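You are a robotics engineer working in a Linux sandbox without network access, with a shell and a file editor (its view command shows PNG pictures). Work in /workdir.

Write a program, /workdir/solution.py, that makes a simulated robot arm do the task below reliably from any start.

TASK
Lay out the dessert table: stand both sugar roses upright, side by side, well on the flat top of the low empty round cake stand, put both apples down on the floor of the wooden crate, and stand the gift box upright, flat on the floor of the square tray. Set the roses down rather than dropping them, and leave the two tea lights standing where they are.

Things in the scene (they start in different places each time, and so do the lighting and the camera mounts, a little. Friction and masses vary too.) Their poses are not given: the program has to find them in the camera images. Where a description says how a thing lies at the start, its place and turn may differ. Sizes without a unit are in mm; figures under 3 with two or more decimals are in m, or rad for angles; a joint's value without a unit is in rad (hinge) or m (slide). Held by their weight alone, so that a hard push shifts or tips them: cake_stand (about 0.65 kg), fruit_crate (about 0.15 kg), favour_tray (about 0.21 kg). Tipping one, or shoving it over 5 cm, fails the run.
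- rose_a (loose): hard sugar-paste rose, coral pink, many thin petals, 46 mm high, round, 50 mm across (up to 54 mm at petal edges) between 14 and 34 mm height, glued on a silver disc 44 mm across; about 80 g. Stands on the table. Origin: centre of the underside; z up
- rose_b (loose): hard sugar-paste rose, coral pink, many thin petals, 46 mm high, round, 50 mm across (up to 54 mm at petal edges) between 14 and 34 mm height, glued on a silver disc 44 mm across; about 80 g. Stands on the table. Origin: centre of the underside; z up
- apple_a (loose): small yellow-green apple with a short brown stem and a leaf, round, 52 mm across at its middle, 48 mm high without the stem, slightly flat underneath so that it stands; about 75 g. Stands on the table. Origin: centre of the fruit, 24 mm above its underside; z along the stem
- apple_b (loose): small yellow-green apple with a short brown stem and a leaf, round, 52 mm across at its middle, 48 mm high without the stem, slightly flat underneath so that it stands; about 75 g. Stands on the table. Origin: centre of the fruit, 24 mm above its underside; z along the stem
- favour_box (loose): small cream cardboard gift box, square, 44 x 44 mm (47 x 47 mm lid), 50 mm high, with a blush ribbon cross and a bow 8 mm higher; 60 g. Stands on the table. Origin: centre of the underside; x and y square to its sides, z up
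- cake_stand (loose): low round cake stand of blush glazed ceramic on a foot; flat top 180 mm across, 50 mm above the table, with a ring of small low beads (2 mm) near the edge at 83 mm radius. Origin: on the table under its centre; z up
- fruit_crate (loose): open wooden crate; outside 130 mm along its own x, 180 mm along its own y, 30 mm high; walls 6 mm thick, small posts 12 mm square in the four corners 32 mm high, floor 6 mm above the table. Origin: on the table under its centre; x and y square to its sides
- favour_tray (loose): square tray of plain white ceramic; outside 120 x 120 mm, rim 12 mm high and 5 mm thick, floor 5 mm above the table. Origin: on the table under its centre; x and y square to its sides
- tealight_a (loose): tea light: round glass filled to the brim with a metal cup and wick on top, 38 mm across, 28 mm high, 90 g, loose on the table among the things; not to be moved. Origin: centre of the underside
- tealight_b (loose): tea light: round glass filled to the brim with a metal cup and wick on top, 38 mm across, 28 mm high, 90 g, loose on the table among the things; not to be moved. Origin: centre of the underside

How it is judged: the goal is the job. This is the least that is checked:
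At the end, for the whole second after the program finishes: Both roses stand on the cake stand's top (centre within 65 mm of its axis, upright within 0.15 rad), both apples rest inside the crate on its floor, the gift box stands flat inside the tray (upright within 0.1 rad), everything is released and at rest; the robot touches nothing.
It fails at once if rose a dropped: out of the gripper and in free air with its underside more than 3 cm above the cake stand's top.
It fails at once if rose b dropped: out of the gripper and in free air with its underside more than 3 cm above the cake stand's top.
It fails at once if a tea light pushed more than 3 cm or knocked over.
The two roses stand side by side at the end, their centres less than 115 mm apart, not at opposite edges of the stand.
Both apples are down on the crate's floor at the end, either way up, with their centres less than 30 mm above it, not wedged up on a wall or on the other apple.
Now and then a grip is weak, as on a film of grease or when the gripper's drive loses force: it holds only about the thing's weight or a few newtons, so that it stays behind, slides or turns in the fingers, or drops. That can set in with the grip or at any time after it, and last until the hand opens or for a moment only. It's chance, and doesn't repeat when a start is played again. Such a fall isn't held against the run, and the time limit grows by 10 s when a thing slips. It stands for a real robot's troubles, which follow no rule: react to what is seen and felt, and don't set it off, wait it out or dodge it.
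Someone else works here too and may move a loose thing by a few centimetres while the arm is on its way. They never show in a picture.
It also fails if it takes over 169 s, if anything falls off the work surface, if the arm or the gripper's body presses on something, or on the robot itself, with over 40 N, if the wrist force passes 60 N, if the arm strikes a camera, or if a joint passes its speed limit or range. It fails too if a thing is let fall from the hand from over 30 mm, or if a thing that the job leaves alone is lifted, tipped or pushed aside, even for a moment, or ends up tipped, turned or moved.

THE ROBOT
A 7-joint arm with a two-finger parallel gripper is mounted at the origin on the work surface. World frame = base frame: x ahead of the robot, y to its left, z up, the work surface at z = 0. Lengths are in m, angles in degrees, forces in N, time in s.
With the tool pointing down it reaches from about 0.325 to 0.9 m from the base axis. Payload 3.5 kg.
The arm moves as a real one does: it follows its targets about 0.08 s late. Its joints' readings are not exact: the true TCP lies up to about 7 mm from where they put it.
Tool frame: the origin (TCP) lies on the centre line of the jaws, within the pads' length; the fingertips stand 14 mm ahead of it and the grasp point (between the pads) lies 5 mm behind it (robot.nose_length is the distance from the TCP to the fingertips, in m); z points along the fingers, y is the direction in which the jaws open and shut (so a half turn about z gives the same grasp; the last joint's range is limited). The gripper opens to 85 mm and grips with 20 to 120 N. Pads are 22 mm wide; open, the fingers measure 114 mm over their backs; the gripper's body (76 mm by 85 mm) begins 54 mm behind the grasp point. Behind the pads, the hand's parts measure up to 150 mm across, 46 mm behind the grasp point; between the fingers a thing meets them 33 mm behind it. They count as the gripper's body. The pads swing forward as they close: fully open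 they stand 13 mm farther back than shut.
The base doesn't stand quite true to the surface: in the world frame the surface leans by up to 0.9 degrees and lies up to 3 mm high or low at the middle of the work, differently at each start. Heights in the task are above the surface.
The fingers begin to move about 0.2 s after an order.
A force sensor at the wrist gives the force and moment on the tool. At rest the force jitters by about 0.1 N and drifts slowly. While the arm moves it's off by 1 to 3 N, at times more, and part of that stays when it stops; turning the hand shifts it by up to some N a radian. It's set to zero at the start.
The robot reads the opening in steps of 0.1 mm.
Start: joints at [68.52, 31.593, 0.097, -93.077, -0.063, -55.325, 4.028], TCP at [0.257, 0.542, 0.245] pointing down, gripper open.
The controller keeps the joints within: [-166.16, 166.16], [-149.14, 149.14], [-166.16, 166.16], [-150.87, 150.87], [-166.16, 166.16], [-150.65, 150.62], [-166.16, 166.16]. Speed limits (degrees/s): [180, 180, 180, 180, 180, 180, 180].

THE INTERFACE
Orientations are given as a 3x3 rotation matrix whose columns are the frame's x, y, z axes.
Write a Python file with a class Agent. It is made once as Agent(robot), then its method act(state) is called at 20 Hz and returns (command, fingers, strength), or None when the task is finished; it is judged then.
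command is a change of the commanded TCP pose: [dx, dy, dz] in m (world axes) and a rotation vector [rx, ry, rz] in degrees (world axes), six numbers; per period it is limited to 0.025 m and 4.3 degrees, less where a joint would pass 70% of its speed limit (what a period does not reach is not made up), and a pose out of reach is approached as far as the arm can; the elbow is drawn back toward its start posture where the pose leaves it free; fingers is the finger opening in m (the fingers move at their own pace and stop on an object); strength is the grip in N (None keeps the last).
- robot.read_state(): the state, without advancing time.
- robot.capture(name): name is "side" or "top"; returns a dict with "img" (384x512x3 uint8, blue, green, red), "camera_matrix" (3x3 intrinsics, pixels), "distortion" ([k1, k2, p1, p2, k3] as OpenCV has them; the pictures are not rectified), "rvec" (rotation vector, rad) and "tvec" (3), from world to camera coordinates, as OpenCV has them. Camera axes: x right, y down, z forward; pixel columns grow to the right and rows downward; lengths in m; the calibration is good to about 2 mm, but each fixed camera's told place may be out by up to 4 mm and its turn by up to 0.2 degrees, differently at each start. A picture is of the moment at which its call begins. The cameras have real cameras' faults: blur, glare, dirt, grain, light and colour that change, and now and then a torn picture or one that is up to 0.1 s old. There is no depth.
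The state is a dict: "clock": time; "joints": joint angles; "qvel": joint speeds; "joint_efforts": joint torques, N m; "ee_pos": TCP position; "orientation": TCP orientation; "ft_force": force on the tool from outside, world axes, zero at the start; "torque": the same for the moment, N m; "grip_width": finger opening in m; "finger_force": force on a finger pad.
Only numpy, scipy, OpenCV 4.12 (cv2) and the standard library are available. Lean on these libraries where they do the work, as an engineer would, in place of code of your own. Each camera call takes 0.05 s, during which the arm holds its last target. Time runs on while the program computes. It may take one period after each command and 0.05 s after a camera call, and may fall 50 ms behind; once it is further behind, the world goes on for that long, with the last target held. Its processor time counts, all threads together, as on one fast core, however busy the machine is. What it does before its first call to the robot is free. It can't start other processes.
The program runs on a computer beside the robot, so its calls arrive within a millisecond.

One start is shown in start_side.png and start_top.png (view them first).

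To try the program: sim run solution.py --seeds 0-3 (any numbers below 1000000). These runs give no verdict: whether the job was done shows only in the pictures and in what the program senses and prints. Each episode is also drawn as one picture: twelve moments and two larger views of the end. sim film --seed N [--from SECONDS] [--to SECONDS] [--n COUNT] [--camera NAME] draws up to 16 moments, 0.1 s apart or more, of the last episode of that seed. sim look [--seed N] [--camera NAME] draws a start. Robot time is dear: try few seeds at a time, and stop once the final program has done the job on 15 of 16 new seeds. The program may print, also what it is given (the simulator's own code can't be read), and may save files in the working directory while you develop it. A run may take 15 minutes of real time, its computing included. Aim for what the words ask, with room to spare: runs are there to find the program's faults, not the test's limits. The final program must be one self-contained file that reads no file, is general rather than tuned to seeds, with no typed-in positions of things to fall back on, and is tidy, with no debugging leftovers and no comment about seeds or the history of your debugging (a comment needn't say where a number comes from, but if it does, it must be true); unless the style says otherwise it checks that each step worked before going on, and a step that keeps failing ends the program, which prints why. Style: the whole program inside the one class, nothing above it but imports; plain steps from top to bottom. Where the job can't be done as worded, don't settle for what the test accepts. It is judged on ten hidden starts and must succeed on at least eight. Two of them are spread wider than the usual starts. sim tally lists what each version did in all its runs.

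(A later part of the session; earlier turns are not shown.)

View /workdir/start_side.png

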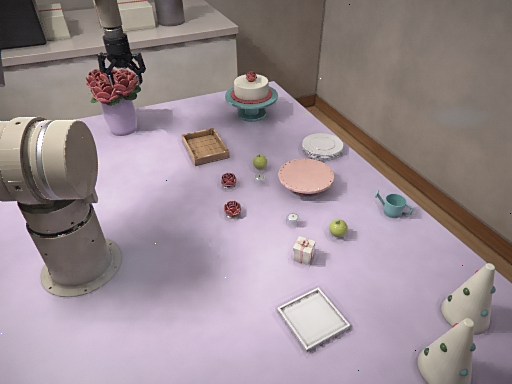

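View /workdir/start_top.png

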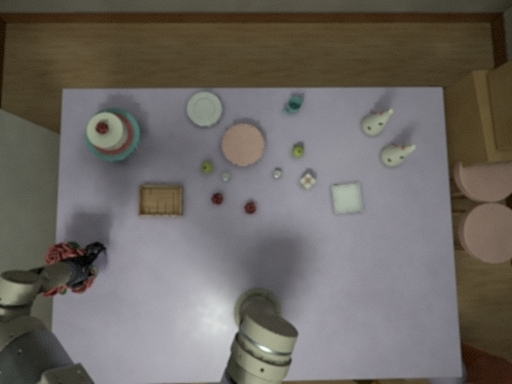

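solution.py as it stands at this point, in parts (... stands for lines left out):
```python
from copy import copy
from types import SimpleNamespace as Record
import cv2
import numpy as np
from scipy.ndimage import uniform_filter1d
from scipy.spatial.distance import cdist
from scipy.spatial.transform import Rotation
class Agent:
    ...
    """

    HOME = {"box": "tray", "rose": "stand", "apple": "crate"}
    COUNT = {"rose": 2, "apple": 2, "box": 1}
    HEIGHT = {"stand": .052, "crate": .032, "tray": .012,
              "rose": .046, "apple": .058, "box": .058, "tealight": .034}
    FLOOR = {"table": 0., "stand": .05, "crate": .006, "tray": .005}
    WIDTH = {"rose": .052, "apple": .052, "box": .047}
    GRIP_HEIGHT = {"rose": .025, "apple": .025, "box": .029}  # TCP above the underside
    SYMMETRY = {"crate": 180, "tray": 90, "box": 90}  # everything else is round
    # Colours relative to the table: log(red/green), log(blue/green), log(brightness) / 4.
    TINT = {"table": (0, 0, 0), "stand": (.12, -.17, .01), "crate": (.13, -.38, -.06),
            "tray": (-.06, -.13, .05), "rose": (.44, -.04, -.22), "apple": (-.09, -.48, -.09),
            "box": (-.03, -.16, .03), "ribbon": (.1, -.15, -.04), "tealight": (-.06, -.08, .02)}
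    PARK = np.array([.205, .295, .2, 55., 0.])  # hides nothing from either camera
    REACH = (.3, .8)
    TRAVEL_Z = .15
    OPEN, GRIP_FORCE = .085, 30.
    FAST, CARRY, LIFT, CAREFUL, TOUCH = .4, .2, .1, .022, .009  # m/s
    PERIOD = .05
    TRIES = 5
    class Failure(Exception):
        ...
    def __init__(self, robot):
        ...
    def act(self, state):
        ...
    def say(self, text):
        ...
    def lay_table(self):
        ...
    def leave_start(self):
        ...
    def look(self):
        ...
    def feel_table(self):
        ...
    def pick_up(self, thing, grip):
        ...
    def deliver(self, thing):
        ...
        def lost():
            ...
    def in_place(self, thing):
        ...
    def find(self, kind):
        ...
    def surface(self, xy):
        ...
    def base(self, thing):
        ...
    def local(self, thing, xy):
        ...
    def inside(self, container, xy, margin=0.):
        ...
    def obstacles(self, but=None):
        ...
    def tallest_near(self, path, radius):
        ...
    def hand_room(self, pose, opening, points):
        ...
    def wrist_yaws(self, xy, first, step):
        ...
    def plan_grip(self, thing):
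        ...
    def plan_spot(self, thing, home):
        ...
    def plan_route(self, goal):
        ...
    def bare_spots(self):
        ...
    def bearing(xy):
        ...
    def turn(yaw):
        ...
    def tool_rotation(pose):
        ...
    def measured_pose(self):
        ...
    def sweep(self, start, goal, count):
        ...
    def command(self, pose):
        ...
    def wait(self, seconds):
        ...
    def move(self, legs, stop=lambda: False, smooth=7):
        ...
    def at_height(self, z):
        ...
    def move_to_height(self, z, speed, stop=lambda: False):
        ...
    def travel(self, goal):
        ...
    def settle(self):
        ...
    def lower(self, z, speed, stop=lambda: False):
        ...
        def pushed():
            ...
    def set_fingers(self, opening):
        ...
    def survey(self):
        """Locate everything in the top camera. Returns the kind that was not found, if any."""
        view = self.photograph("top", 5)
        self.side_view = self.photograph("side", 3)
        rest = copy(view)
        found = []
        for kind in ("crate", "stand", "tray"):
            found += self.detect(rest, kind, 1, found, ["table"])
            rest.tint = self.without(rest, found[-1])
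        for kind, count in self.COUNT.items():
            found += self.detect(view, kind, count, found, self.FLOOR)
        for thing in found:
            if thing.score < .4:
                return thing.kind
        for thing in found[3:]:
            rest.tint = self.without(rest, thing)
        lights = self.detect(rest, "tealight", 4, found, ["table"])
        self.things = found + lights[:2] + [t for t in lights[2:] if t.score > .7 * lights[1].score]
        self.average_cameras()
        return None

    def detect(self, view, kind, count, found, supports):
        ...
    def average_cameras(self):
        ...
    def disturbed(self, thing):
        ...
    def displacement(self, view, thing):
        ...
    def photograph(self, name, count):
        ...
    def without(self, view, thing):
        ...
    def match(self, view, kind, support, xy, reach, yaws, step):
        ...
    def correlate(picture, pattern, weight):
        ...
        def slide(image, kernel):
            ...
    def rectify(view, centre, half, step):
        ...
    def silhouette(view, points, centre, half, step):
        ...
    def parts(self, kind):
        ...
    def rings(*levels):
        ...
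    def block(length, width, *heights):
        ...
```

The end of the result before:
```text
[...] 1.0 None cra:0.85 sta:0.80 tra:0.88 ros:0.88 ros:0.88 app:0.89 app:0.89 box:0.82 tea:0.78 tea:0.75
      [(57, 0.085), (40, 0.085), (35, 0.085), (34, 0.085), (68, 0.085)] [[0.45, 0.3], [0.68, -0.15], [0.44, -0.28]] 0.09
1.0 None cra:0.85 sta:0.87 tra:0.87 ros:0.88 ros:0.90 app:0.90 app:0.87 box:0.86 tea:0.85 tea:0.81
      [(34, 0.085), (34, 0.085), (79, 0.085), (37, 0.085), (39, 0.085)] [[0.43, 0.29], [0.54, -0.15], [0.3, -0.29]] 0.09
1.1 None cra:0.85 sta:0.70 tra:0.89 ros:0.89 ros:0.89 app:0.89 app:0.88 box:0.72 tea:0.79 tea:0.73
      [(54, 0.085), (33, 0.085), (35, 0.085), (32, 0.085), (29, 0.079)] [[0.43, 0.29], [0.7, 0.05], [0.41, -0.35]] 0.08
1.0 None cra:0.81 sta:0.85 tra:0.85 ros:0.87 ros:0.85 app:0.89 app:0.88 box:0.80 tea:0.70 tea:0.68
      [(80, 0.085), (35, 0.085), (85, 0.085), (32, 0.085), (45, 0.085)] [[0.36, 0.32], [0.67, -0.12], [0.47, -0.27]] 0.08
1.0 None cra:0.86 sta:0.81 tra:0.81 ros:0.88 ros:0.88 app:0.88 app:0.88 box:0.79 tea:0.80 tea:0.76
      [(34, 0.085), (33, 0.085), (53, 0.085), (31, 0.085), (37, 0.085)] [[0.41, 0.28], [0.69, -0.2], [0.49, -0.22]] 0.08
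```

```bash
cd /workdir; cat solution.py hook.py > dev.py; time sim run dev.py --seeds 0-1
```

```text
seed 0: stopped at 26.26 s: the program stopped with an error, or used up its computing time (26.26 s, 0.46 s of it while the program computed)
  peaks (forces smoothed over 0.04 s; joint_speed as a share of its limit): {'wrist_N': 9.81, 'joint_speed': 0.32}
  printed:
    Traceback (most recent call last):
      File "/workdir/dev.py", line 635, in act
        r=super().act(st)
      File "/workdir/dev.py", line 55, in act
        return next(self.steps), self.fingers, self.GRIP_FORCE
               ~~~~^^^^^^^^^^^^
      File "/workdir/dev.py", line 82, in lay_table
        yield from self.deliver(thing)
      File "/workdir/dev.py", line 141, in deliver
        self.things.remove(thing)
        ~~~~~~~~~~~~~~~~~~^^^^^^^
    ValueError: The truth value of an array with more than one element is ambiguous. Use a.any() or a.all()
      1.6    survey 1.0s None cra:0.68 sta:0.87 tra:0.87 ros:0.88 ros:0.65 app:0.89 app:0.87 box:0.75 tea:0.78 tea:0.74
      5.7 s  table at [0.47 0.3 ]: 6.4 mm
     11.3 s  table at [ 0.71 -0.13]: 3.4 mm
     16.5 s  table at [ 0.45 -0.3 ]: 1.4 mm
     19.5    survey 1.0s None cra:0.68 sta:0.87 tra:0.87 ros:0.88 ros:0.64 app:0.89 app:0.87 box:0.75 tea:0.79 tea:0.75
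     19.5 s  picking the apple at [0.636 0.28 ] yaw 0, 84 mm of room
     22.1 s     apple vis 0.92 un 0.93 best 0.93 [0. 0.]
     26.3 s  gripped 49.8
seed 1: stopped at 27.27 s: the program stopped with an error, or used up its computing time (27.27 s, 0.78 s of it while the program computed)
  peaks (forces smoothed over 0.04 s; joint_speed as a share of its limit): {'wrist_N': 10.01, 'joint_speed': 0.32}
  printed:
    Traceback (most recent call last):
      File "/workdir/dev.py", line 635, in act
        r=super().act(st)
      File "/workdir/dev.py", line 55, in act
        return next(self.steps), self.fingers, self.GRIP_FORCE
               ~~~~^^^^^^^^^^^^
      File "/workdir/dev.py", line 82, in lay_table
        yield from self.deliver(thing)
      File "/workdir/dev.py", line 141, in deliver
        self.things.remove(thing)
        ~~~~~~~~~~~~~~~~~~^^^^^^^
    ValueError: The truth value of an array with more than one element is ambiguous. Use a.any() or a.all()
      1.6    survey 1.0s None cra:0.88 sta:0.87 tra:0.89 ros:0.89 ros:0.89 app:0.89 app:0.88 box:0.87 tea:0.91 tea:0.80
      6.0 s  table at [0.38 0.26]: 2.2 mm
     11.7 s  table at [ 0.7  -0.07]: -0.5 mm
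     16.7 s  table at [ 0.58 -0.36]: 1.2 mm
     20.0    survey 1.0s None cra:0.88 sta:0.87 tra:0.89 ros:0.89 ros:0.89 app:0.89 app:0.88 box:0.88 tea:0.91 tea:0.81
     20.0 s  picking the rose at [ 0.505 -0.062] yaw 0, 30 mm of room
     23.0 s     rose vis 0.75 un 0.90 best 0.90 [0. 0.]
     23.0 s     apple vis 1.00 un 0.92 best 0.92 [0. 0.]
     23.0 s     tealight vis 1.00 un 0.90 best 0.90 [0. 0.]
     27.3 s  gripped 48.8
seed 0 drawn, picture: /workdir/pics/film_19_0.png
seed 1 drawn, picture: /workdir/pics/film_19_1.png
2 run

real	0m32.390s
user	0m0.039s
sys	0m0.023s
```

```bash
cd /workdir; sed -i 's/        self.things.remove(thing)/        self.things = [t for t in self.things if t is not thing]/; s/WIDTH = {"rose": .052, "apple": .052/WIDTH = {"rose": .051, "apple": .051/' solution.py; cat solution.py hook.py > dev.py; time sim run dev.py --seeds 0-1
```

```text
seed 0: ran (106.48 s, 2.93 s of it while the program computed)
  peaks (forces smoothed over 0.04 s; joint_speed as a share of its limit): {'wrist_N': 9.81, 'joint_speed': 0.41}
  printed:
      1.6    survey 1.2s None cra:0.68 sta:0.87 tra:0.87 ros:0.88 ros:0.65 app:0.89 app:0.87 box:0.75 tea:0.78 tea:0.74
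      5.8 s  table at [0.47 0.3 ]: 6.4 mm
     11.4 s  table at [ 0.71 -0.13]: 3.4 mm
     16.6 s  table at [ 0.45 -0.3 ]: 1.4 mm
     19.6    survey 1.2s None cra:0.68 sta:0.87 tra:0.87 ros:0.87 ros:0.64 app:0.89 app:0.87 box:0.75 tea:0.79 tea:0.75
     19.6 s  picking the apple at [0.636 0.28 ] yaw 0, 84 mm of room
     22.4 s     apple vis 0.92 un 0.93 best 0.93 [0. 0.]
     26.7 s  gripped 49.8
     29.4 s     crate vis 0.58 un 0.92 best 0.92 [0. 0.]
     33.1 s  set the apple down +0.3 mm from the expected height
     36.6    survey 1.1s None cra:0.61 sta:0.87 tra:0.87 ros:0.87 ros:0.64 app:0.89 app@cr:0.76 box:0.75 tea:0.79 tea:0.74
     36.6 s  picking the box at [0.385 0.21 ] yaw -6, 61 mm of room
     38.9 s     box vis 0.73 un 0.93 best 0.93 [0. 0.]
     42.9 s  gripped 43.9
     45.5 s     tray vis 0.69 un 0.67 best 0.67 [0. 0.]
     48.5 s  set the box down +1.3 mm from the expected height
     50.9    survey 1.0s None cra:0.61 sta:0.87 tra:0.72 ros:0.88 ros:0.64 app:0.89 app@cr:0.76 box@tr:0.55 tea:0.79 tea:0.74
     50.9 s  picking the rose at [ 0.562 -0.229] yaw 20, 32 mm of room
     54.2 s     rose vis 0.85 un 0.92 best 0.92 [0. 0.]
     58.5 s  gripped 48.6
     61.1 s     stand vis 0.37 un 0.84 best 0.84 [0. 0.]
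     64.0 s  set the rose down +0.6 mm from the expected height
     67.8    survey 1.0s None cra:0.61 sta:0.58 tra:0.72 ros@st:0.84 ros:0.64 app:0.89 app@cr:0.76 box@tr:0.55 tea:0.79 tea:0.74
     67.8 s  picking the rose at [ 0.463 -0.049] yaw -20, 34 mm of room
     70.6 s     rose vis 0.68 un 0.92 best 0.92 [0. 0.]
     70.6 s     apple vis 1.00 un 0.93 best 0.93 [0. 0.]
     74.7 s  gripped 48.8
     78.8 s     stand vis 0.88 un 0.92 best 0.92 [0. 0.]
     82.8 s  set the rose down +1.2 mm from the expected height
     86.5    survey 1.0s None cra:0.61 sta:0.53 tra:0.72 ros@st:0.84 ros@st:0.83 app:0.89 app@cr:0.76 box@tr:0.54 tea:0.78 tea:0.75
     86.5 s  picking the apple at [ 0.525 -0.107] yaw 0, 30 mm of room
     89.5 s     apple vis 0.75 un 0.93 best 0.93 [0. 0.]
     89.5 s     tealight vis 0.97 un 0.93 best 0.93 [0. 0.]
     93.7 s  gripped 49.7
     96.7 s     crate vis 0.94 un 0.91 best 0.91 [0. 0.]
    100.9 s  set the apple down +0.7 mm from the expected height
    104.4    survey 1.1s None cra:0.60 sta:0.53 tra:0.72 ros@st:0.84 ros@st:0.84 app@cr:0.73 app@cr:0.63 box@tr:0.54 tea:0.79 tea:0.75
    104.4 s  finished: everything is in place
    saved 19439
seed 1: ran (110.99 s, 3.54 s of it while the program computed)
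  peaks (forces smoothed over 0.04 s; joint_speed as a share of its limit): {'wrist_N': 10.0, 'joint_speed': 0.41}
  printed:
      1.6    survey 1.3s None cra:0.88 sta:0.87 tra:0.89 ros:0.89 ros:0.89 app:0.89 app:0.88 box:0.87 tea:0.91 tea:0.80
      6.1 s  table at [0.38 0.26]: 2.2 mm
     11.8 s  table at [ 0.7  -0.07]: -0.5 mm
     16.8 s  table at [ 0.58 -0.36]: 1.2 mm
     20.1    survey 1.1s None cra:0.88 sta:0.87 tra:0.89 ros:0.89 ros:0.89 app:0.89 app:0.88 box:0.88 tea:0.91 tea:0.81
     20.1 s  picking the rose at [ 0.505 -0.062] yaw 0, 31 mm of room
     23.1 s     rose vis 0.75 un 0.90 best 0.90 [0. 0.]
     23.1 s     apple vis 1.00 un 0.92 best 0.92 [0. 0.]
     23.1 s     tealight vis 1.00 un 0.90 best 0.90 [0. 0.]
     27.4 s  gripped 48.8
     30.5 s     stand vis 0.53 un 0.85 best 0.85 [0. 0.]
     33.5 s  set the rose down +0.9 mm from the expected height
     36.7    survey 1.0s None cra:0.88 sta:0.56 tra:0.89 ros:0.89 ros@st:0.87 app:0.89 app:0.88 box:0.88 tea:0.91 tea:0.81
     36.7 s  picking the apple at [0.66  0.266] yaw 20, 32 mm of room
     39.6 s     tray vis 1.00 un 0.90 best 0.90 [0. 0.]
     39.6 s     apple vis 0.96 un 0.92 best 0.92 [0. 0.]
     43.8 s  gripped 49.8
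     46.4 s     crate vis 0.61 un 0.89 best 0.89 [0. 0.]
     50.0 s  set the apple down +0.4 mm from the expected height
     52.9    survey 0.9s None cra:0.81 sta:0.55 tra:0.89 ros:0.89 ros@st:0.88 app:0.89 app@cr:0.79 box:0.87 tea:0.91 tea:0.81
     52.9 s  picking the rose at [0.463 0.071] yaw 30, 31 mm of room
     55.5 s     crate vis 0.85 un 0.92 best 0.92 [0. 0.]
     55.5 s     rose vis 0.91 un 0.89 best 0.89 [0. 0.]
     55.5 s     apple vis 1.00 un 0.93 best 0.93 [0. 0.]
     59.7 s  gripped 48.9
     63.7 s     stand vis 0.85 un 0.90 best 0.90 [0. 0.]
     67.6 s  set the rose down +0.9 mm from the expected height
     70.9    survey 1.0s None cra:0.81 sta:0.49 tra:0.89 ros@st:0.87 ros@st:0.85 app:0.89 app@cr:0.79 box:0.87 tea:0.91 tea:0.80
     70.9 s  picking the apple at [ 0.428 -0.028] yaw 0, 105 mm of room
     73.7 s     apple vis 0.69 un 0.93 best 0.93 [0. 0.]
     77.9 s  gripped 49.8
     80.7 s     crate vis 0.92 un 0.89 best 0.89 [0. 0.]
     85.0 s  set the apple down +0.4 mm from the expected height
     88.4    survey 1.0s None cra:0.78 sta:0.49 tra:0.89 ros@st:0.87 ros@st:0.85 app@cr:0.80 app@cr:0.79 box:0.88 tea:0.90 tea:0.80
     88.4 s  picking the box at [ 0.522 -0.22 ] yaw 6, 21 mm of room
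     91.5 s     stand vis 1.00 un 0.90 best 0.90 [0. 0.]
     91.5 s     rose vis 1.00 un 0.88 best 0.88 [0. 0.]
     91.5 s     box vis 0.91 un 0.91 best 0.91 [0. 0.]
     97.3 s  gripped 43.9
    102.2 s     tray vis 0.92 un 0.85 best 0.85 [0. 0.]
    106.3 s  set the box down +0.4 mm from the expected height
    108.7    survey 1.3s None cra:0.79 sta:0.49 tra:0.73 ros@st:0.86 ros@st:0.86 app@cr:0.80 app@cr:0.79 box@tr:0.52 tea:0.91 tea:0.81
    108.7 s  finished: everything is in place
    saved 19440
seed 0 drawn, picture: /workdir/pics/film_21_0.png
seed 1 drawn, picture: /workdir/pics/film_21_1.png
2 run

real	2m22.723s
user	0m0.045s
sys	0m0.020s
```

View /workdir/pics/film_21_0.png

View /workdir/pics/film_21_1.png

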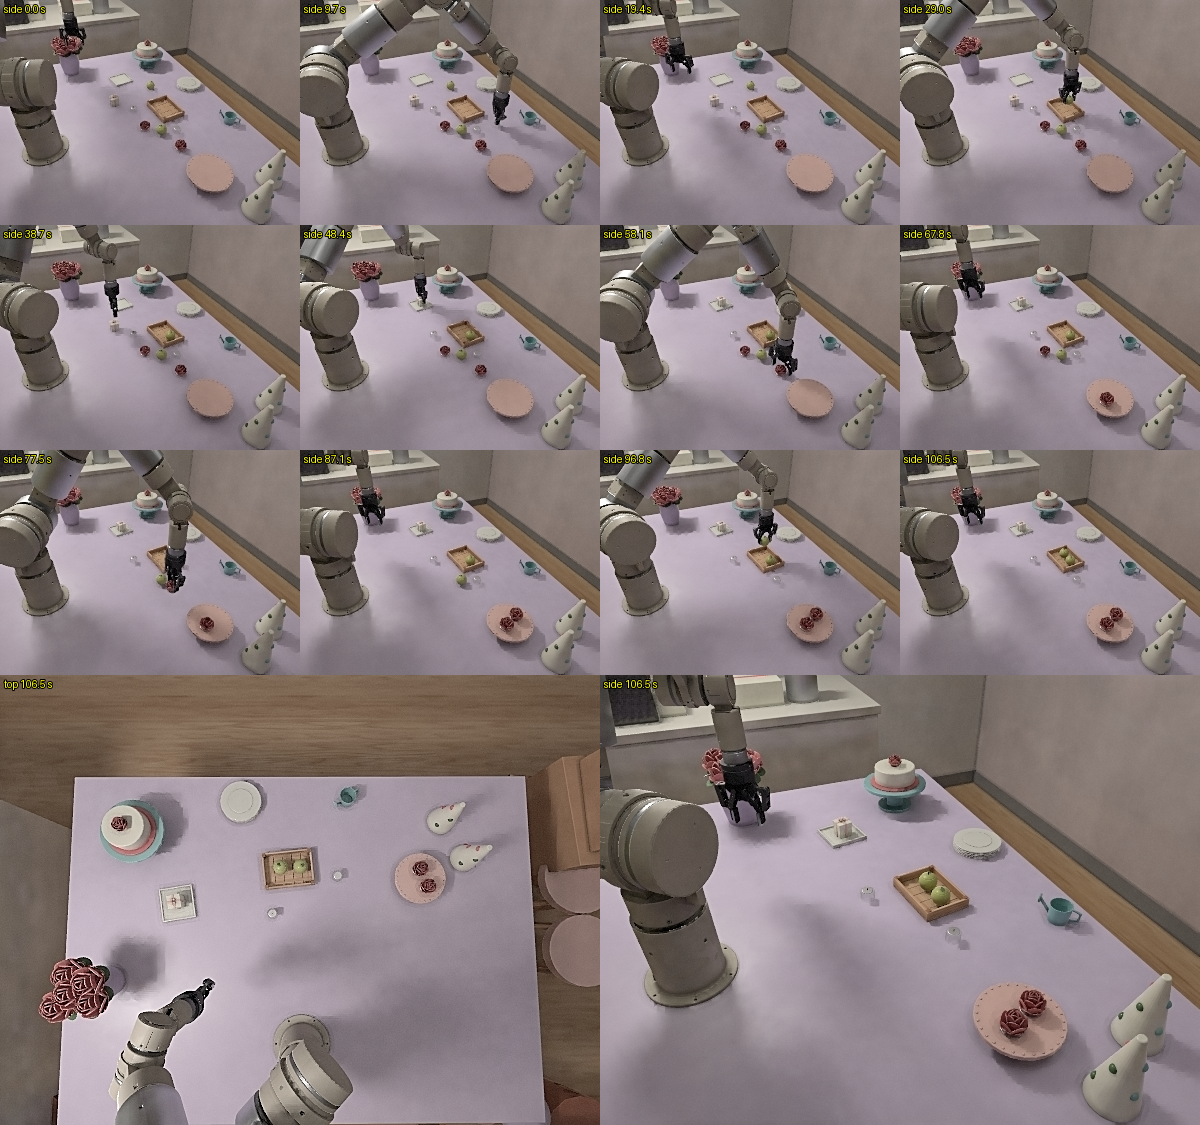

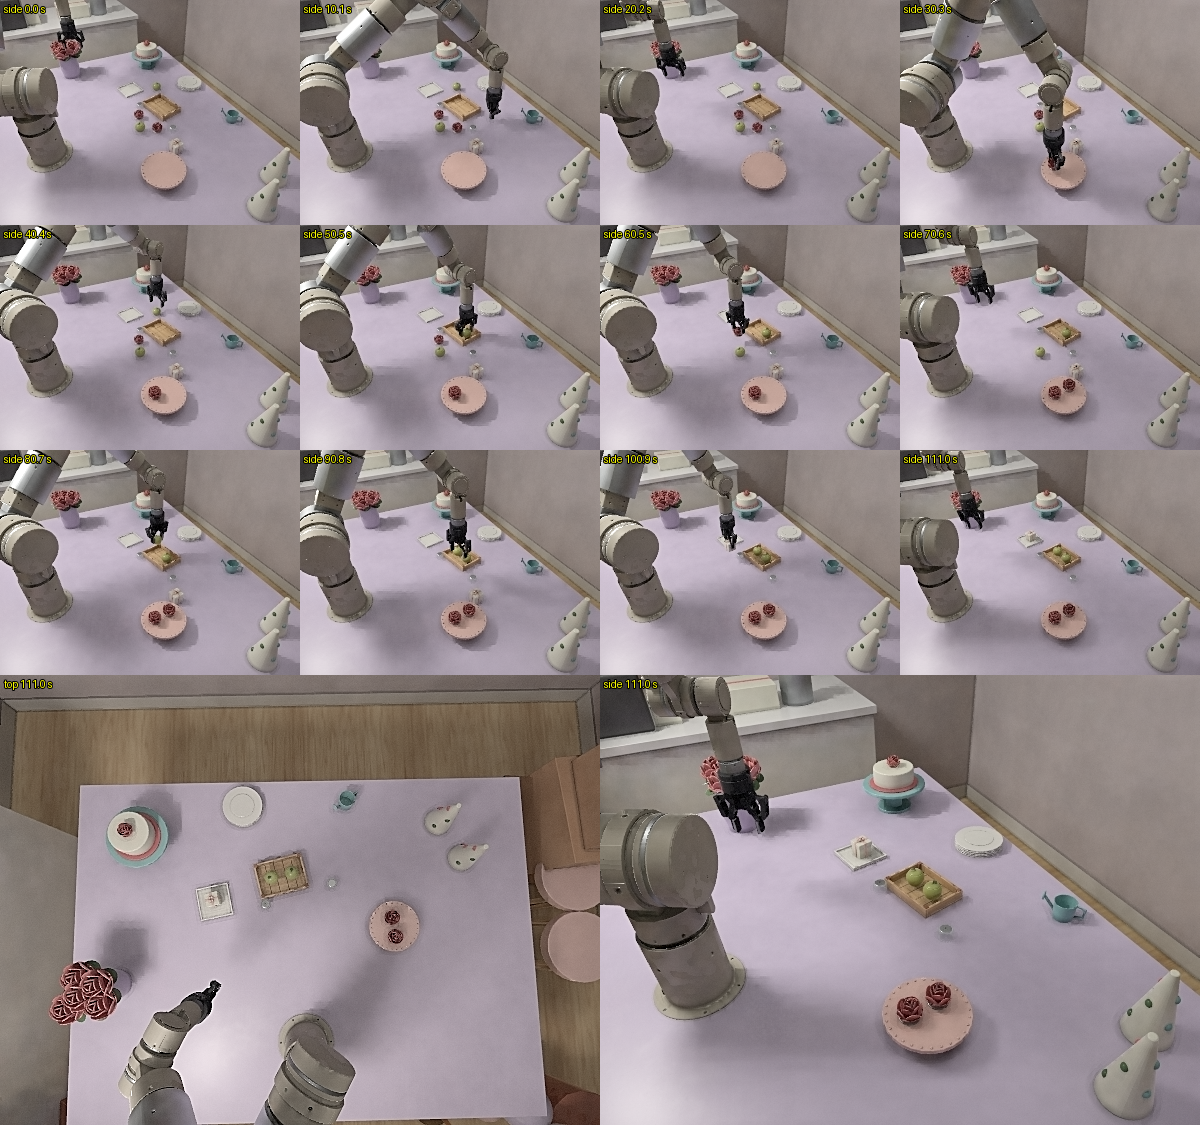

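```bash
cd /workdir; cat > an.py <<'E'
import numpy as np,cv2,pickle,glob,sys
from solution import *
def load(p): return pickle.load(open(f'data/r_{p}.pkl','rb'))
class Rb:
    nose_length=.014
    def __init__(s,shots): s.shots=list(shots)
    def capture(s,n):
        for i,x in enumerate(s.shots):
            if x[1]==n: return s.shots.pop(i)[2]
def resid(p):
    log,shots,ev=load(p); out=[]
    for i,e in enumerate(ev):
        if e[1].startswith('set the'):
            k=e[1].split()[2]; nx=[x for x in ev[i:] if x[1]=='survey']
            if not nx: continue
            d=min([t['xy']-e[2][:2] for t in nx[0][2] if t['kind']==k],key=np.linalg.norm)
            out.append('%s %s'%(k,(d@Agent.turn(e[3][3])[:2,:2]*1000).round(1)))
    print(p,'pad,jaw:',*out)
def crop(shots,t,cam,xy,z,r=32,f=6):
    cs=[c for T,n,c in shots if T==t and n==cam]; c=cs[0]
    im=np.median([c['img'] for c in cs],0).astype('f4')
    u=cv2.projectPoints(np.r_[xy,z][None],c['rvec'],c['tvec'],c['camera_matrix'],c['distortion'])[0].ravel()
    a=cv2.getRectSubPix(im.astype('uint8'),(2*r,2*r),tuple(u)).astype('f4'); a*=240/np.percentile(a,99.5)
    return cv2.resize(a.clip(0,255).astype('uint8'),None,fx=f,fy=f,interpolation=cv2.INTER_CUBIC)
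if __name__=='__main__':
    rows=[]
    for p in sys.argv[1:]:
        resid(p); log,shots,ev=load(p); e=[x for x in ev if x[1]=='survey'][-1]
        rows.append(np.hstack([crop(shots,e[0],c,t['xy'],.04,36,4) for t in e[2] if t['kind'] in('crate','stand','tray') for c in('top','side')]))
    cv2.imwrite('a.png',np.vstack(rows))
E
python3 an.py 19439 19440
```

View /workdir/a.png

```text
19439 pad,jaw: apple [0.3 2.2] box [-0.  -4.5] rose [-2.1  0.4] rose [-5.1 -2.2] apple [3.3 3.7]
19440 pad,jaw: rose [-2.9  5.1] apple [0.3 1.2] rose [-3.   4.3] apple [1. 0.] box [ 1.8 -2.7]
```

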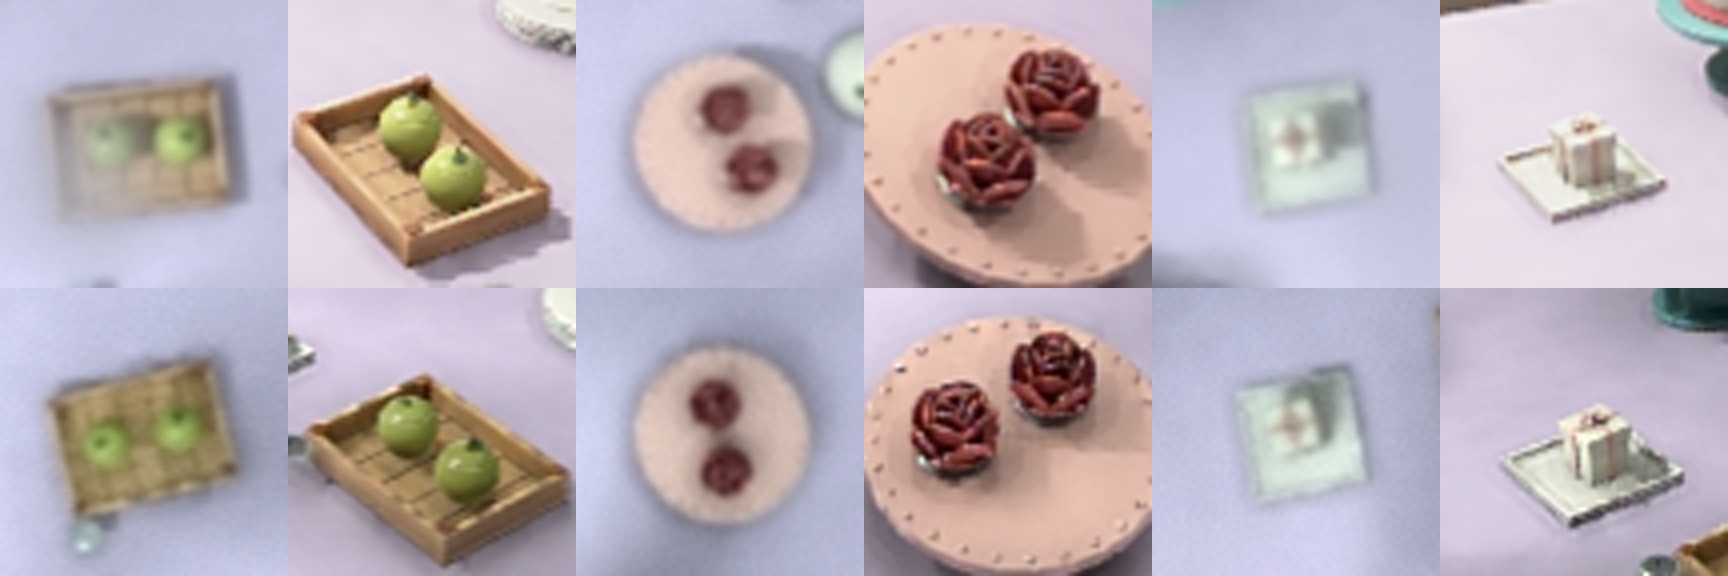

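```bash
cd /workdir; python3 - <<'E'
s=open('solution.py').read()
s=s.replace('''        found = []
        for kind in ("crate", "stand", "tray"):''','''        for rose in self.detect(view, "rose", 2, [], ["table"]):
            rest.tint = self.without(rest, rose)
        found = []
        for kind in ("crate", "stand", "tray"):''')
s=s.replace('''            found += self.detect(view, kind, count, found, self.FLOOR)
''','''            seen = self.detect(view, kind, count, found, self.FLOOR)
            if seen[-1].score < .45:
                seen = max(seen, self.detect(self.side_view, kind, count, found, self.FLOOR), key=lambda s: s[-1].score)
            found += seen
''')
s=s.replace('thing.score < .4:','thing.score < .3:').replace('"box": .047}','"box": .045}').replace('{"rose": .051, "apple": .051','{"rose": .05, "apple": .051')
open('solution.py','w').write(s)
E
cat solution.py hook.py > dev.py; sim run dev.py --seeds 2-9 > o.txt; grep -v -e ' vis .* \[0. 0.\]' -e 'table at' o.txt | cut -c1-260
```

```text
seed 2: ran (116.59 s, 4.24 s of it while the program computed)
  peaks (forces smoothed over 0.04 s; joint_speed as a share of its limit): {'wrist_N': 9.9, 'joint_speed': 0.38}; upsets: ['rose_a was moved 19 mm at 8.5 s']
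  printed:
      1.6    survey 1.5s None cra:0.86 sta:0.86 tra:0.83 ros:0.89 ros:0.88 app:0.88 app:0.89 box:0.82 tea:0.74 tea:0.71
     22.8    survey 1.1s None cra:0.86 sta:0.86 tra:0.83 ros:0.88 ros:0.88 app:0.88 app:0.88 box:0.82 tea:0.73 tea:0.74
     22.8 s  picking the apple at [ 0.433 -0.025] yaw 0, 66 mm of room
     25.5 s  the arm is 9 mm off its target
     30.4 s  gripped 49.8
     37.3 s  set the apple down +1.1 mm from the expected height
     40.4    survey 1.2s None cra:0.80 sta:0.86 tra:0.83 ros:0.88 ros:0.87 app:0.88 app@cr:0.74 box:0.82 tea:0.75 tea:0.73
     40.4 s  picking the box at [ 0.439 -0.205] yaw 27, 79 mm of room
     47.8 s  gripped 43.6
     55.7 s  set the box down +1.4 mm from the expected height
     58.0    survey 1.6s None cra:0.81 sta:0.86 tra:0.60 ros:0.88 ros:0.88 app:0.88 app@cr:0.74 box@tr:0.45 tea:0.74 tea:0.73
     58.0 s  picking the apple at [0.548 0.053] yaw -10, 30 mm of room
     65.5 s  gripped 49.8
     72.6 s  set the apple down +0.6 mm from the expected height
     75.8    survey 1.4s None cra:0.77 sta:0.86 tra:0.60 ros:0.88 ros:0.89 app@cr:0.73 app@cr:0.56 box@tr:0.43 tea:0.75 tea:0.74
     75.8 s  picking the rose at [ 0.554 -0.168] yaw 40, 30 mm of room
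     83.6 s  gripped 48.9
     89.8 s  set the rose down -0.0 mm from the expected height
     93.4    survey 2.0s None cra:0.77 sta:0.86 tra:0.61 ros:0.88 ros@st:0.83 app@cr:0.72 app@cr:0.58 box@tr:0.43 tea:0.74 tea:0.72
     93.4 s  picking the rose at [0.631 0.126] yaw -50, 30 mm of room
    101.0 s  gripped 48.9
    110.4 s  set the rose down -0.3 mm from the expected height
    114.3    survey 1.6s None cra:0.77 sta:0.86 tra:0.60 ros@st:0.82 ros@st:0.80 app@cr:0.73 app@cr:0.55 box@tr:0.43 tea:0.76 tea:0.72
    114.3 s  finished: everything is in place
    saved 27786
seed 3: ran (124.15 s, 3.75 s of it while the program computed)
  peaks (forces smoothed over 0.04 s; joint_speed as a share of its limit): {'wrist_N': 10.9, 'joint_speed': 0.34}; upsets: ['rose_a was moved 25 mm at 9.2 s']
  printed:
      1.6    survey 1.4s None cra:0.81 sta:0.74 tra:0.88 ros:0.89 ros:0.88 app:0.88 app:0.88 box:0.68 tea:0.75 tea:0.73
     23.1    survey 1.2s None cra:0.81 sta:0.73 tra:0.88 ros:0.89 ros:0.88 app:0.88 app:0.88 box:0.68 tea:0.73 tea:0.72
     23.1 s  picking the rose at [ 0.412 -0.141] yaw 0, 36 mm of room
     26.1 s  the arm is 6 mm off its target
     30.4 s  gripped 48.9
     37.2 s  set the rose down -1.0 mm from the expected height
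     39.4    survey 1.2s None cra:0.81 sta:0.75 tra:0.88 ros:0.88 ros@st:0.85 app:0.88 app:0.88 box:0.68 tea:0.74 tea:0.73
     39.4 s  picking the rose at [ 0.488 -0.07 ] yaw 0, 64 mm of room
     46.1 s  gripped 48.6
     54.2 s  set the rose down -0.8 mm from the expected height
     56.2    survey 1.5s None cra:0.81 sta:0.75 tra:0.88 ros@st:0.84 ros@st:0.84 app:0.88 app:0.88 box:0.68 tea:0.73 tea:0.74
     56.2 s  picking the apple at [0.493 0.159] yaw 0, 38 mm of room
     62.8 s  gripped 49.8
     68.8 s  set the apple down +2.8 mm from the expected height
     72.3    survey 1.4s None cra:0.75 sta:0.75 tra:0.88 ros@st:0.84 ros@st:0.84 app:0.88 app@cr:0.63 box:0.68 tea:0.73 tea:0.74
     72.3 s  picking the apple at [ 0.627 -0.115] yaw -30, 35 mm of room
     79.8 s  gripped 49.8
     87.1 s  set the apple down +0.8 mm from the expected height
     90.6    survey 1.5s None cra:0.74 sta:0.75 tra:0.88 ros@st:0.84 ros@st:0.84 app@cr:0.70 app@cr:0.64 box:0.68 tea:0.75 tea:0.73
     90.6 s  picking the box at [0.537 0.31 ] yaw -36, 28 mm of room
     99.0 s  gripped 44.3
     99.8 s  the box slipped out
    101.9    survey 1.4s None cra:0.74 sta:0.75 tra:0.88 ros@st:0.84 ros@st:0.84 app@cr:0.70 app@cr:0.64 box:0.69 tea:0.74 tea:0.73
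    101.9 s  picking the box at [0.537 0.309] yaw 48, 29 mm of room
    109.9 s  gripped 43.6
    118.5 s  set the box down +1.2 mm from the expected height
    122.0    survey 1.1s None cra:0.74 sta:0.75 tra:0.74 ros@st:0.84 ros@st:0.84 app@cr:0.70 app@cr:0.64 box@tr:0.57 tea:0.75 tea:0.74
    122.0 s  finished: everything is in place
    saved 27790
seed 4: ran (110.22 s, 3.67 s of it while the program computed)
  peaks (forces smoothed over 0.04 s; joint_speed as a share of its limit): {'wrist_N': 11.25, 'joint_speed': 0.33}
  printed:
      1.6    survey 1.2s None cra:0.85 sta:0.79 tra:0.84 ros:0.88 ros:0.88 app:0.89 app:0.89 box:0.81 tea:0.78 tea:0.76
     19.3    survey 1.1s None cra:0.84 sta:0.80 tra:0.83 ros:0.88 ros:0.87 app:0.89 app:0.89 box:0.81 tea:0.78 tea:0.76
     19.3 s  picking the rose at [0.596 0.306] yaw 0, 56 mm of room
     25.8 s  gripped 48.6
     34.3 s  set the rose down +1.1 mm from the expected height
     37.9    survey 1.1s None cra:0.85 sta:0.80 tra:0.83 ros:0.88 ros@st:0.83 app:0.89 app:0.89 box:0.81 tea:0.79 tea:0.76
     37.9 s  picking the rose at [ 0.53  -0.214] yaw -20, 39 mm of room
     45.5 s  gripped 48.9
     52.8 s  set the rose down +1.1 mm from the expected height
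     56.5    survey 1.3s None cra:0.85 sta:0.80 tra:0.82 ros@st:0.82 ros@st:0.81 app:0.89 app:0.89 box:0.80 tea:0.80 tea:0.76
     56.5 s  picking the apple at [ 0.476 -0.127] yaw -50, 33 mm of room
     64.0 s  gripped 49.8
     71.5 s  set the apple down +0.6 mm from the expected height
     75.0    survey 1.3s None cra:0.78 sta:0.80 tra:0.82 ros@st:0.82 ros@st:0.81 app:0.89 app@cr:0.76 box:0.81 tea:0.79 tea:0.75
     75.0 s  picking the apple at [ 0.453 -0.046] yaw 40, 40 mm of room
     82.2 s  gripped 49.8
     89.5 s  set the apple down +0.9 mm from the expected height
     92.7    survey 1.1s None cra:0.76 sta:0.80 tra:0.85 ros@st:0.82 ros@st:0.82 app@cr:0.75 app@cr:0.75 box:0.81 tea:0.79 tea:0.76
     92.7 s  picking the box at [0.479 0.063] yaw -3, 100 mm of room
     99.3 s  gripped 43.6
    105.6 s  set the box down +1.0 mm from the expected height
    108.1    survey 1.7s None cra:0.76 sta:0.81 tra:0.72 ros@st:0.82 ros@st:0.81 app@cr:0.76 app@cr:0.75 box@tr:0.66 tea:0.80 tea:0.76
    108.1 s  finished: everything is in place
    saved 27788
seed 5: ran (113.52 s, 3.52 s of it while the program computed)
  peaks (forces smoothed over 0.04 s; joint_speed as a share of its limit): {'wrist_N': 10.55, 'joint_speed': 0.31}
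  printed:
      1.6    survey 1.2s None cra:0.78 sta:0.87 tra:0.89 ros:0.86 ros:0.84 app:0.89 app:0.88 box:0.79 tea:0.81 tea:0.76
     21.5    survey 1.2s None cra:0.78 sta:0.87 tra:0.89 ros:0.86 ros:0.84 app:0.89 app:0.88 box:0.79 tea:0.81 tea:0.76
     21.5 s  picking the rose at [0.658 0.225] yaw 0, 101 mm of room
     24.5 s  the arm is 4 mm off its target
     28.7 s  gripped 49.0
     36.6 s  set the rose down -0.1 mm from the expected height
     39.9    survey 1.1s None cra:0.78 sta:0.88 tra:0.89 ros@st:0.87 ros:0.86 app:0.89 app:0.87 box:0.79 tea:0.81 tea:0.76
     39.9 s  picking the apple at [ 0.677 -0.099] yaw 0, 56 mm of room
     47.4 s  gripped 49.9
     55.5 s  set the apple down +1.2 mm from the expected height
     57.8    survey 1.2s None cra:0.73 sta:0.88 tra:0.89 ros@st:0.87 ros:0.86 app:0.87 app@cr:0.72 box:0.79 tea:0.81 tea:0.76
     57.8 s  picking the rose at [0.47  0.086] yaw -20, 37 mm of room
     64.5 s  gripped 48.9
     73.0 s  set the rose down +0.5 mm from the expected height
     76.5    survey 1.4s None cra:0.73 sta:0.87 tra:0.89 ros@st:0.86 ros@st:0.86 app:0.88 app@cr:0.72 box:0.79 tea:0.81 tea:0.75
     76.5 s  picking the box at [ 0.519 -0.009] yaw 57, 32 mm of room
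     83.4 s  gripped 43.6
     90.2 s  set the box down +0.6 mm from the expected height
     93.2    survey 1.5s None cra:0.73 sta:0.87 tra:0.74 ros@st:0.86 ros@st:0.87 app:0.88 app@cr:0.72 box@tr:0.62 tea:0.81 tea:0.75
     93.2 s  picking the apple at [ 0.514 -0.094] yaw 0, 39 mm of room
    100.8 s  gripped 49.7
    109.2 s  set the apple down +1.1 mm from the expected height
    111.3    survey 1.6s None cra:0.70 sta:0.87 tra:0.73 ros@st:0.86 ros@st:0.86 app@cr:0.73 app@cr:0.72 box@tr:0.62 tea:0.81 tea:0.75
    111.3 s  finished: everything is in place
    saved 27791
seed 6: ran (106.42 s, 3.12 s of it while the program computed)
  peaks (forces smoothed over 0.04 s; joint_speed as a share of its limit): {'wrist_N': 14.36, 'joint_speed': 0.36}
  printed:
      1.6    survey 1.5s None cra:0.87 sta:0.81 tra:0.86 ros:0.90 ros:0.89 app:0.90 app:0.89 box:0.85 tea:0.86 tea:0.86
     21.9    survey 1.7s None cra:0.87 sta:0.81 tra:0.87 ros:0.90 ros:0.85 app:0.89 app:0.89 box:0.85 tea:0.86 tea:0.83
     21.9 s  picking the rose at [0.383 0.217] yaw 0, 97 mm of room
     24.4 s  the arm is 6 mm off its target
     28.6 s  gripped 48.9
     34.3 s  set the rose down +0.9 mm from the expected height
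     36.5    survey 1.4s None cra:0.87 sta:0.80 tra:0.86 ros:0.87 ros@st:0.84 app:0.89 app:0.89 box:0.85 tea:0.88 tea:0.87
     36.5 s  picking the apple at [ 0.605 -0.175] yaw 0, 30 mm of room
     44.1 s  gripped 49.8
     50.4 s  set the apple down +0.6 mm from the expected height
     53.5    survey 1.6s None cra:0.78 sta:0.81 tra:0.86 ros:0.89 ros@st:0.79 app:0.90 app@cr:0.77 box:0.85 tea:0.88 tea:0.88
     53.5 s  picking the rose at [0.594 0.192] yaw 10, 32 mm of room
     60.0 s  gripped 48.8
     67.5 s  set the rose down +1.4 mm from the expected height
     69.5    survey 1.8s None cra:0.78 sta:0.81 tra:0.86 ros@st:0.83 ros@st:0.80 app:0.90 app@cr:0.79 box:0.85 tea:0.86 tea:0.87
     69.5 s  picking the box at [ 0.529 -0.079] yaw -69, 40 mm of room
     76.9 s  gripped 43.6
     83.7 s  set the box down +0.6 mm from the expected height
     87.1    survey 1.4s None cra:0.78 sta:0.81 tra:0.75 ros@st:0.82 ros@st:0.81 app:0.90 app@cr:0.78 box@tr:0.64 tea:0.85 tea:0.86
     87.1 s  picking the apple at [0.509 0.005] yaw 0, 44 mm of room
     93.9 s  gripped 49.8
    101.1 s  set the apple down +0.4 mm from the expected height
    104.3    survey 1.6s None cra:0.76 sta:0.82 tra:0.76 ros@st:0.82 ros@st:0.80 app@cr:0.79 app@cr:0.77 box@tr:0.64 tea:0.88 tea:0.88
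    104.3 s  finished: everything is in place
    saved 10732
seed 7: ran (114.42 s, 3.17 s of it while the program computed)
  peaks (forces smoothed over 0.04 s; joint_speed as a share of its limit): {'wrist_N': 10.32, 'joint_speed': 0.36}
  printed:
      1.6    survey 1.8s None cra:0.85 sta:0.72 tra:0.89 ros:0.89 ros:0.89 app:0.88 app:0.89 box:0.72 tea:0.79 tea:0.73
     22.8    survey 1.6s None cra:0.85 sta:0.72 tra:0.89 ros:0.89 ros:0.89 app:0.88 app:0.89 box:0.72 tea:0.79 tea:0.73
     22.8 s  picking the rose at [ 0.419 -0.22 ] yaw 0, 53 mm of room
     26.0 s  the arm is 9 mm off its target
     30.9 s  gripped 48.9
     39.2 s  set the rose down +1.3 mm from the expected height
     41.6    survey 1.6s None cra:0.85 sta:0.73 tra:0.89 ros:0.89 ros@st:0.81 app:0.89 app:0.89 box:0.72 tea:0.80 tea:0.73
     41.6 s  picking the apple at [0.502 0.193] yaw 10, 31 mm of room
     48.3 s  gripped 49.7
     57.6 s  set the apple down +0.4 mm from the expected height
     61.4    survey 1.6s None cra:0.79 sta:0.73 tra:0.89 ros:0.89 ros@st:0.81 app:0.89 app@cr:0.69 box:0.72 tea:0.79 tea:0.73
     61.4 s  picking the rose at [0.444 0.112] yaw 0, 52 mm of room
     67.6 s  gripped 48.8
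     75.2 s  set the rose down +1.5 mm from the expected height
     77.4    survey 1.2s None cra:0.79 sta:0.73 tra:0.89 ros@st:0.81 ros@st:0.81 app:0.89 app@cr:0.69 box:0.73 tea:0.79 tea:0.73
     77.4 s  picking the box at [0.597 0.118] yaw 36, 53 mm of room
     84.0 s  gripped 43.6
     90.3 s  set the box down +0.4 mm from the expected height
     93.6    survey 1.5s None cra:0.79 sta:0.73 tra:0.73 ros@st:0.81 ros@st:0.81 app:0.89 app@cr:0.69 box@tr:0.49 tea:0.79 tea:0.73
     93.6 s  picking the apple at [ 0.507 -0.113] yaw 50, 35 mm of room
    100.8 s  gripped 49.7
    108.6 s  set the apple down +1.1 mm from the expected height
    112.2    survey 1.5s None cra:0.77 sta:0.73 tra:0.72 ros@st:0.81 ros@st:0.81 app@cr:0.73 app@cr:0.69 box@tr:0.48 tea:0.80 tea:0.73
    112.2 s  finished: everything is in place
    saved 11570
seed 8: ran (111.69 s, 2.84 s of it while the program computed)
  peaks (forces smoothed over 0.04 s; joint_speed as a share of its limit): {'wrist_N': 14.37, 'joint_speed': 0.39}; upsets: ['rose_a was moved 16 mm at 2.9 s']
  printed:
      1.6    survey 1.0s None cra:0.85 sta:0.87 tra:0.86 ros:0.88 ros:0.90 app:0.90 app:0.88 box:0.86 tea:0.85 tea:0.83
     19.6    survey 1.5s None cra:0.85 sta:0.87 tra:0.86 ros:0.88 ros:0.89 app:0.90 app:0.88 box:0.86 tea:0.85 tea:0.84
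     19.6 s  picking the apple at [ 0.669 -0.257] yaw 0, 79 mm of room
     27.6 s  gripped 49.8
     34.0 s  set the apple down +0.1 mm from the expected height
     37.5    survey 1.5s None cra:0.76 sta:0.86 tra:0.87 ros:0.89 ros:0.88 app:0.88 app@cr:0.72 box:0.86 tea:0.85 tea:0.84
     37.5 s  picking the rose at [0.399 0.197] yaw -20, 30 mm of room
     44.4 s  gripped 48.9
     50.2 s  set the rose down +0.9 mm from the expected height
     52.7    survey 1.5s None cra:0.76 sta:0.87 tra:0.86 ros:0.88 ros@st:0.83 app:0.88 app@cr:0.74 box:0.86 tea:0.86 tea:0.84
     52.7 s  picking the apple at [0.445 0.11 ] yaw 0, 67 mm of room
     59.2 s  gripped 49.8
     67.3 s  set the apple down +0.8 mm from the expected height
     70.8    survey 1.6s None cra:0.74 sta:0.85 tra:0.87 ros:0.88 ros@st:0.82 app@cr:0.72 app@cr:0.66 box:0.85 tea:0.84 tea:0.84
     70.8 s  picking the rose at [ 0.396 -0.234] yaw -40, 34 mm of room
     77.8 s  gripped 48.9
     87.1 s  set the rose down +0.9 mm from the expected height
     89.9    survey 1.5s None cra:0.73 sta:0.86 tra:0.87 ros@st:0.84 ros@st:0.82 app@cr:0.72 app@cr:0.62 box:0.85 tea:0.84 tea:0.83
     89.9 s  picking the box at [0.654 0.126] yaw 75, 39 mm of room
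     97.1 s  gripped 43.8
    106.0 s  set the box down +0.7 mm from the expected height
    109.6    survey 1.5s None cra:0.74 sta:0.87 tra:0.68 ros@st:0.83 ros@st:0.81 app@cr:0.72 app@cr:0.66 box@tr:0.51 tea:0.84 tea:0.84
    109.6 s  finished: everything is in place
    saved 12633
seed 9: ran (111.43 s, 2.93 s of it while the program computed)
  peaks (forces smoothed over 0.04 s; joint_speed as a share of its limit): {'wrist_N': 11.44, 'joint_speed': 0.37}; upsets: ['rose_a was moved 22 mm at 14.1 s']
  printed:
      1.6    survey 1.2s None cra:0.80 sta:0.85 tra:0.84 ros:0.87 ros:0.83 app:0.88 app:0.87 box:0.72 tea:0.71 tea:0.62
     20.2    survey 1.5s None cra:0.80 sta:0.85 tra:0.84 ros:0.87 ros:0.84 app:0.89 app:0.87 box:0.72 tea:0.73 tea:0.67
     20.2 s  picking the rose at [ 0.339 -0.241] yaw 0, 83 mm of room
     27.2 s  gripped 48.6
     32.9 s  set the rose down +2.5 mm from the expected height
     36.6    survey 1.6s None cra:0.80 sta:0.85 tra:0.84 ros:0.83 ros@st:0.84 app:0.89 app:0.87 box:0.72 tea:0.71 tea:0.65
     36.6 s  picking the rose at [0.637 0.277] yaw 0, 35 mm of room
     39.4 s  the arm is 4 mm off its target
     43.7 s  gripped 48.6
     53.7 s  set the rose down +1.3 mm from the expected height
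     57.3    survey 1.8s None cra:0.80 sta:0.86 tra:0.85 ros@st:0.84 ros@st:0.82 app:0.89 app:0.87 box:0.72 tea:0.74 tea:0.67
     57.3 s  picking the apple at [ 0.645 -0.226] yaw 0, 85 mm of room
     65.1 s  gripped 49.8
     73.3 s  set the apple down +0.1 mm from the expected height
     75.8    survey 1.4s None cra:0.73 sta:0.86 tra:0.85 ros@st:0.84 ros@st:0.82 app:0.87 app@cr:0.77 box:0.71 tea:0.71 tea:0.68
     75.8 s  picking the apple at [0.518 0.026] yaw 30, 34 mm of room
     82.7 s  gripped 49.7
     90.7 s  set the apple down +0.3 mm from the expected height
     93.1    survey 1.5s None cra:0.70 sta:0.85 tra:0.84 ros@st:0.82 ros@st:0.83 app@cr:0.78 app@cr:0.76 box:0.72 tea:0.72 tea:0.64
     93.1 s  picking the box at [0.466 0.191] yaw 75, 45 mm of room
     99.6 s  gripped 43.6
    106.2 s  set the box down +0.1 mm from the expected height
    109.3    survey 1.4s None cra:0.70 sta:0.86 tra:0.71 ros@st:0.83 ros@st:0.83 app@cr:0.77 app@cr:0.77 box@tr:0.68 tea:0.70 tea:0.65
    109.3 s  finished: everything is in place
    saved 14076
seed 2 drawn, picture: /workdir/pics/film_29_2.png
seed 3 drawn, picture: /workdir/pics/film_29_3.png
seed 4 drawn, picture: /workdir/pics/film_29_4.png
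seed 5 drawn, picture: /workdir/pics/film_29_5.png
seed 6 drawn, picture: /workdir/pics/film_29_6.png
seed 7 drawn, picture: /workdir/pics/film_29_7.png
seed 8 drawn, picture: /workdir/pics/film_29_8.png
seed 9 drawn, picture: /workdir/pics/film_29_9.png
8 run
```

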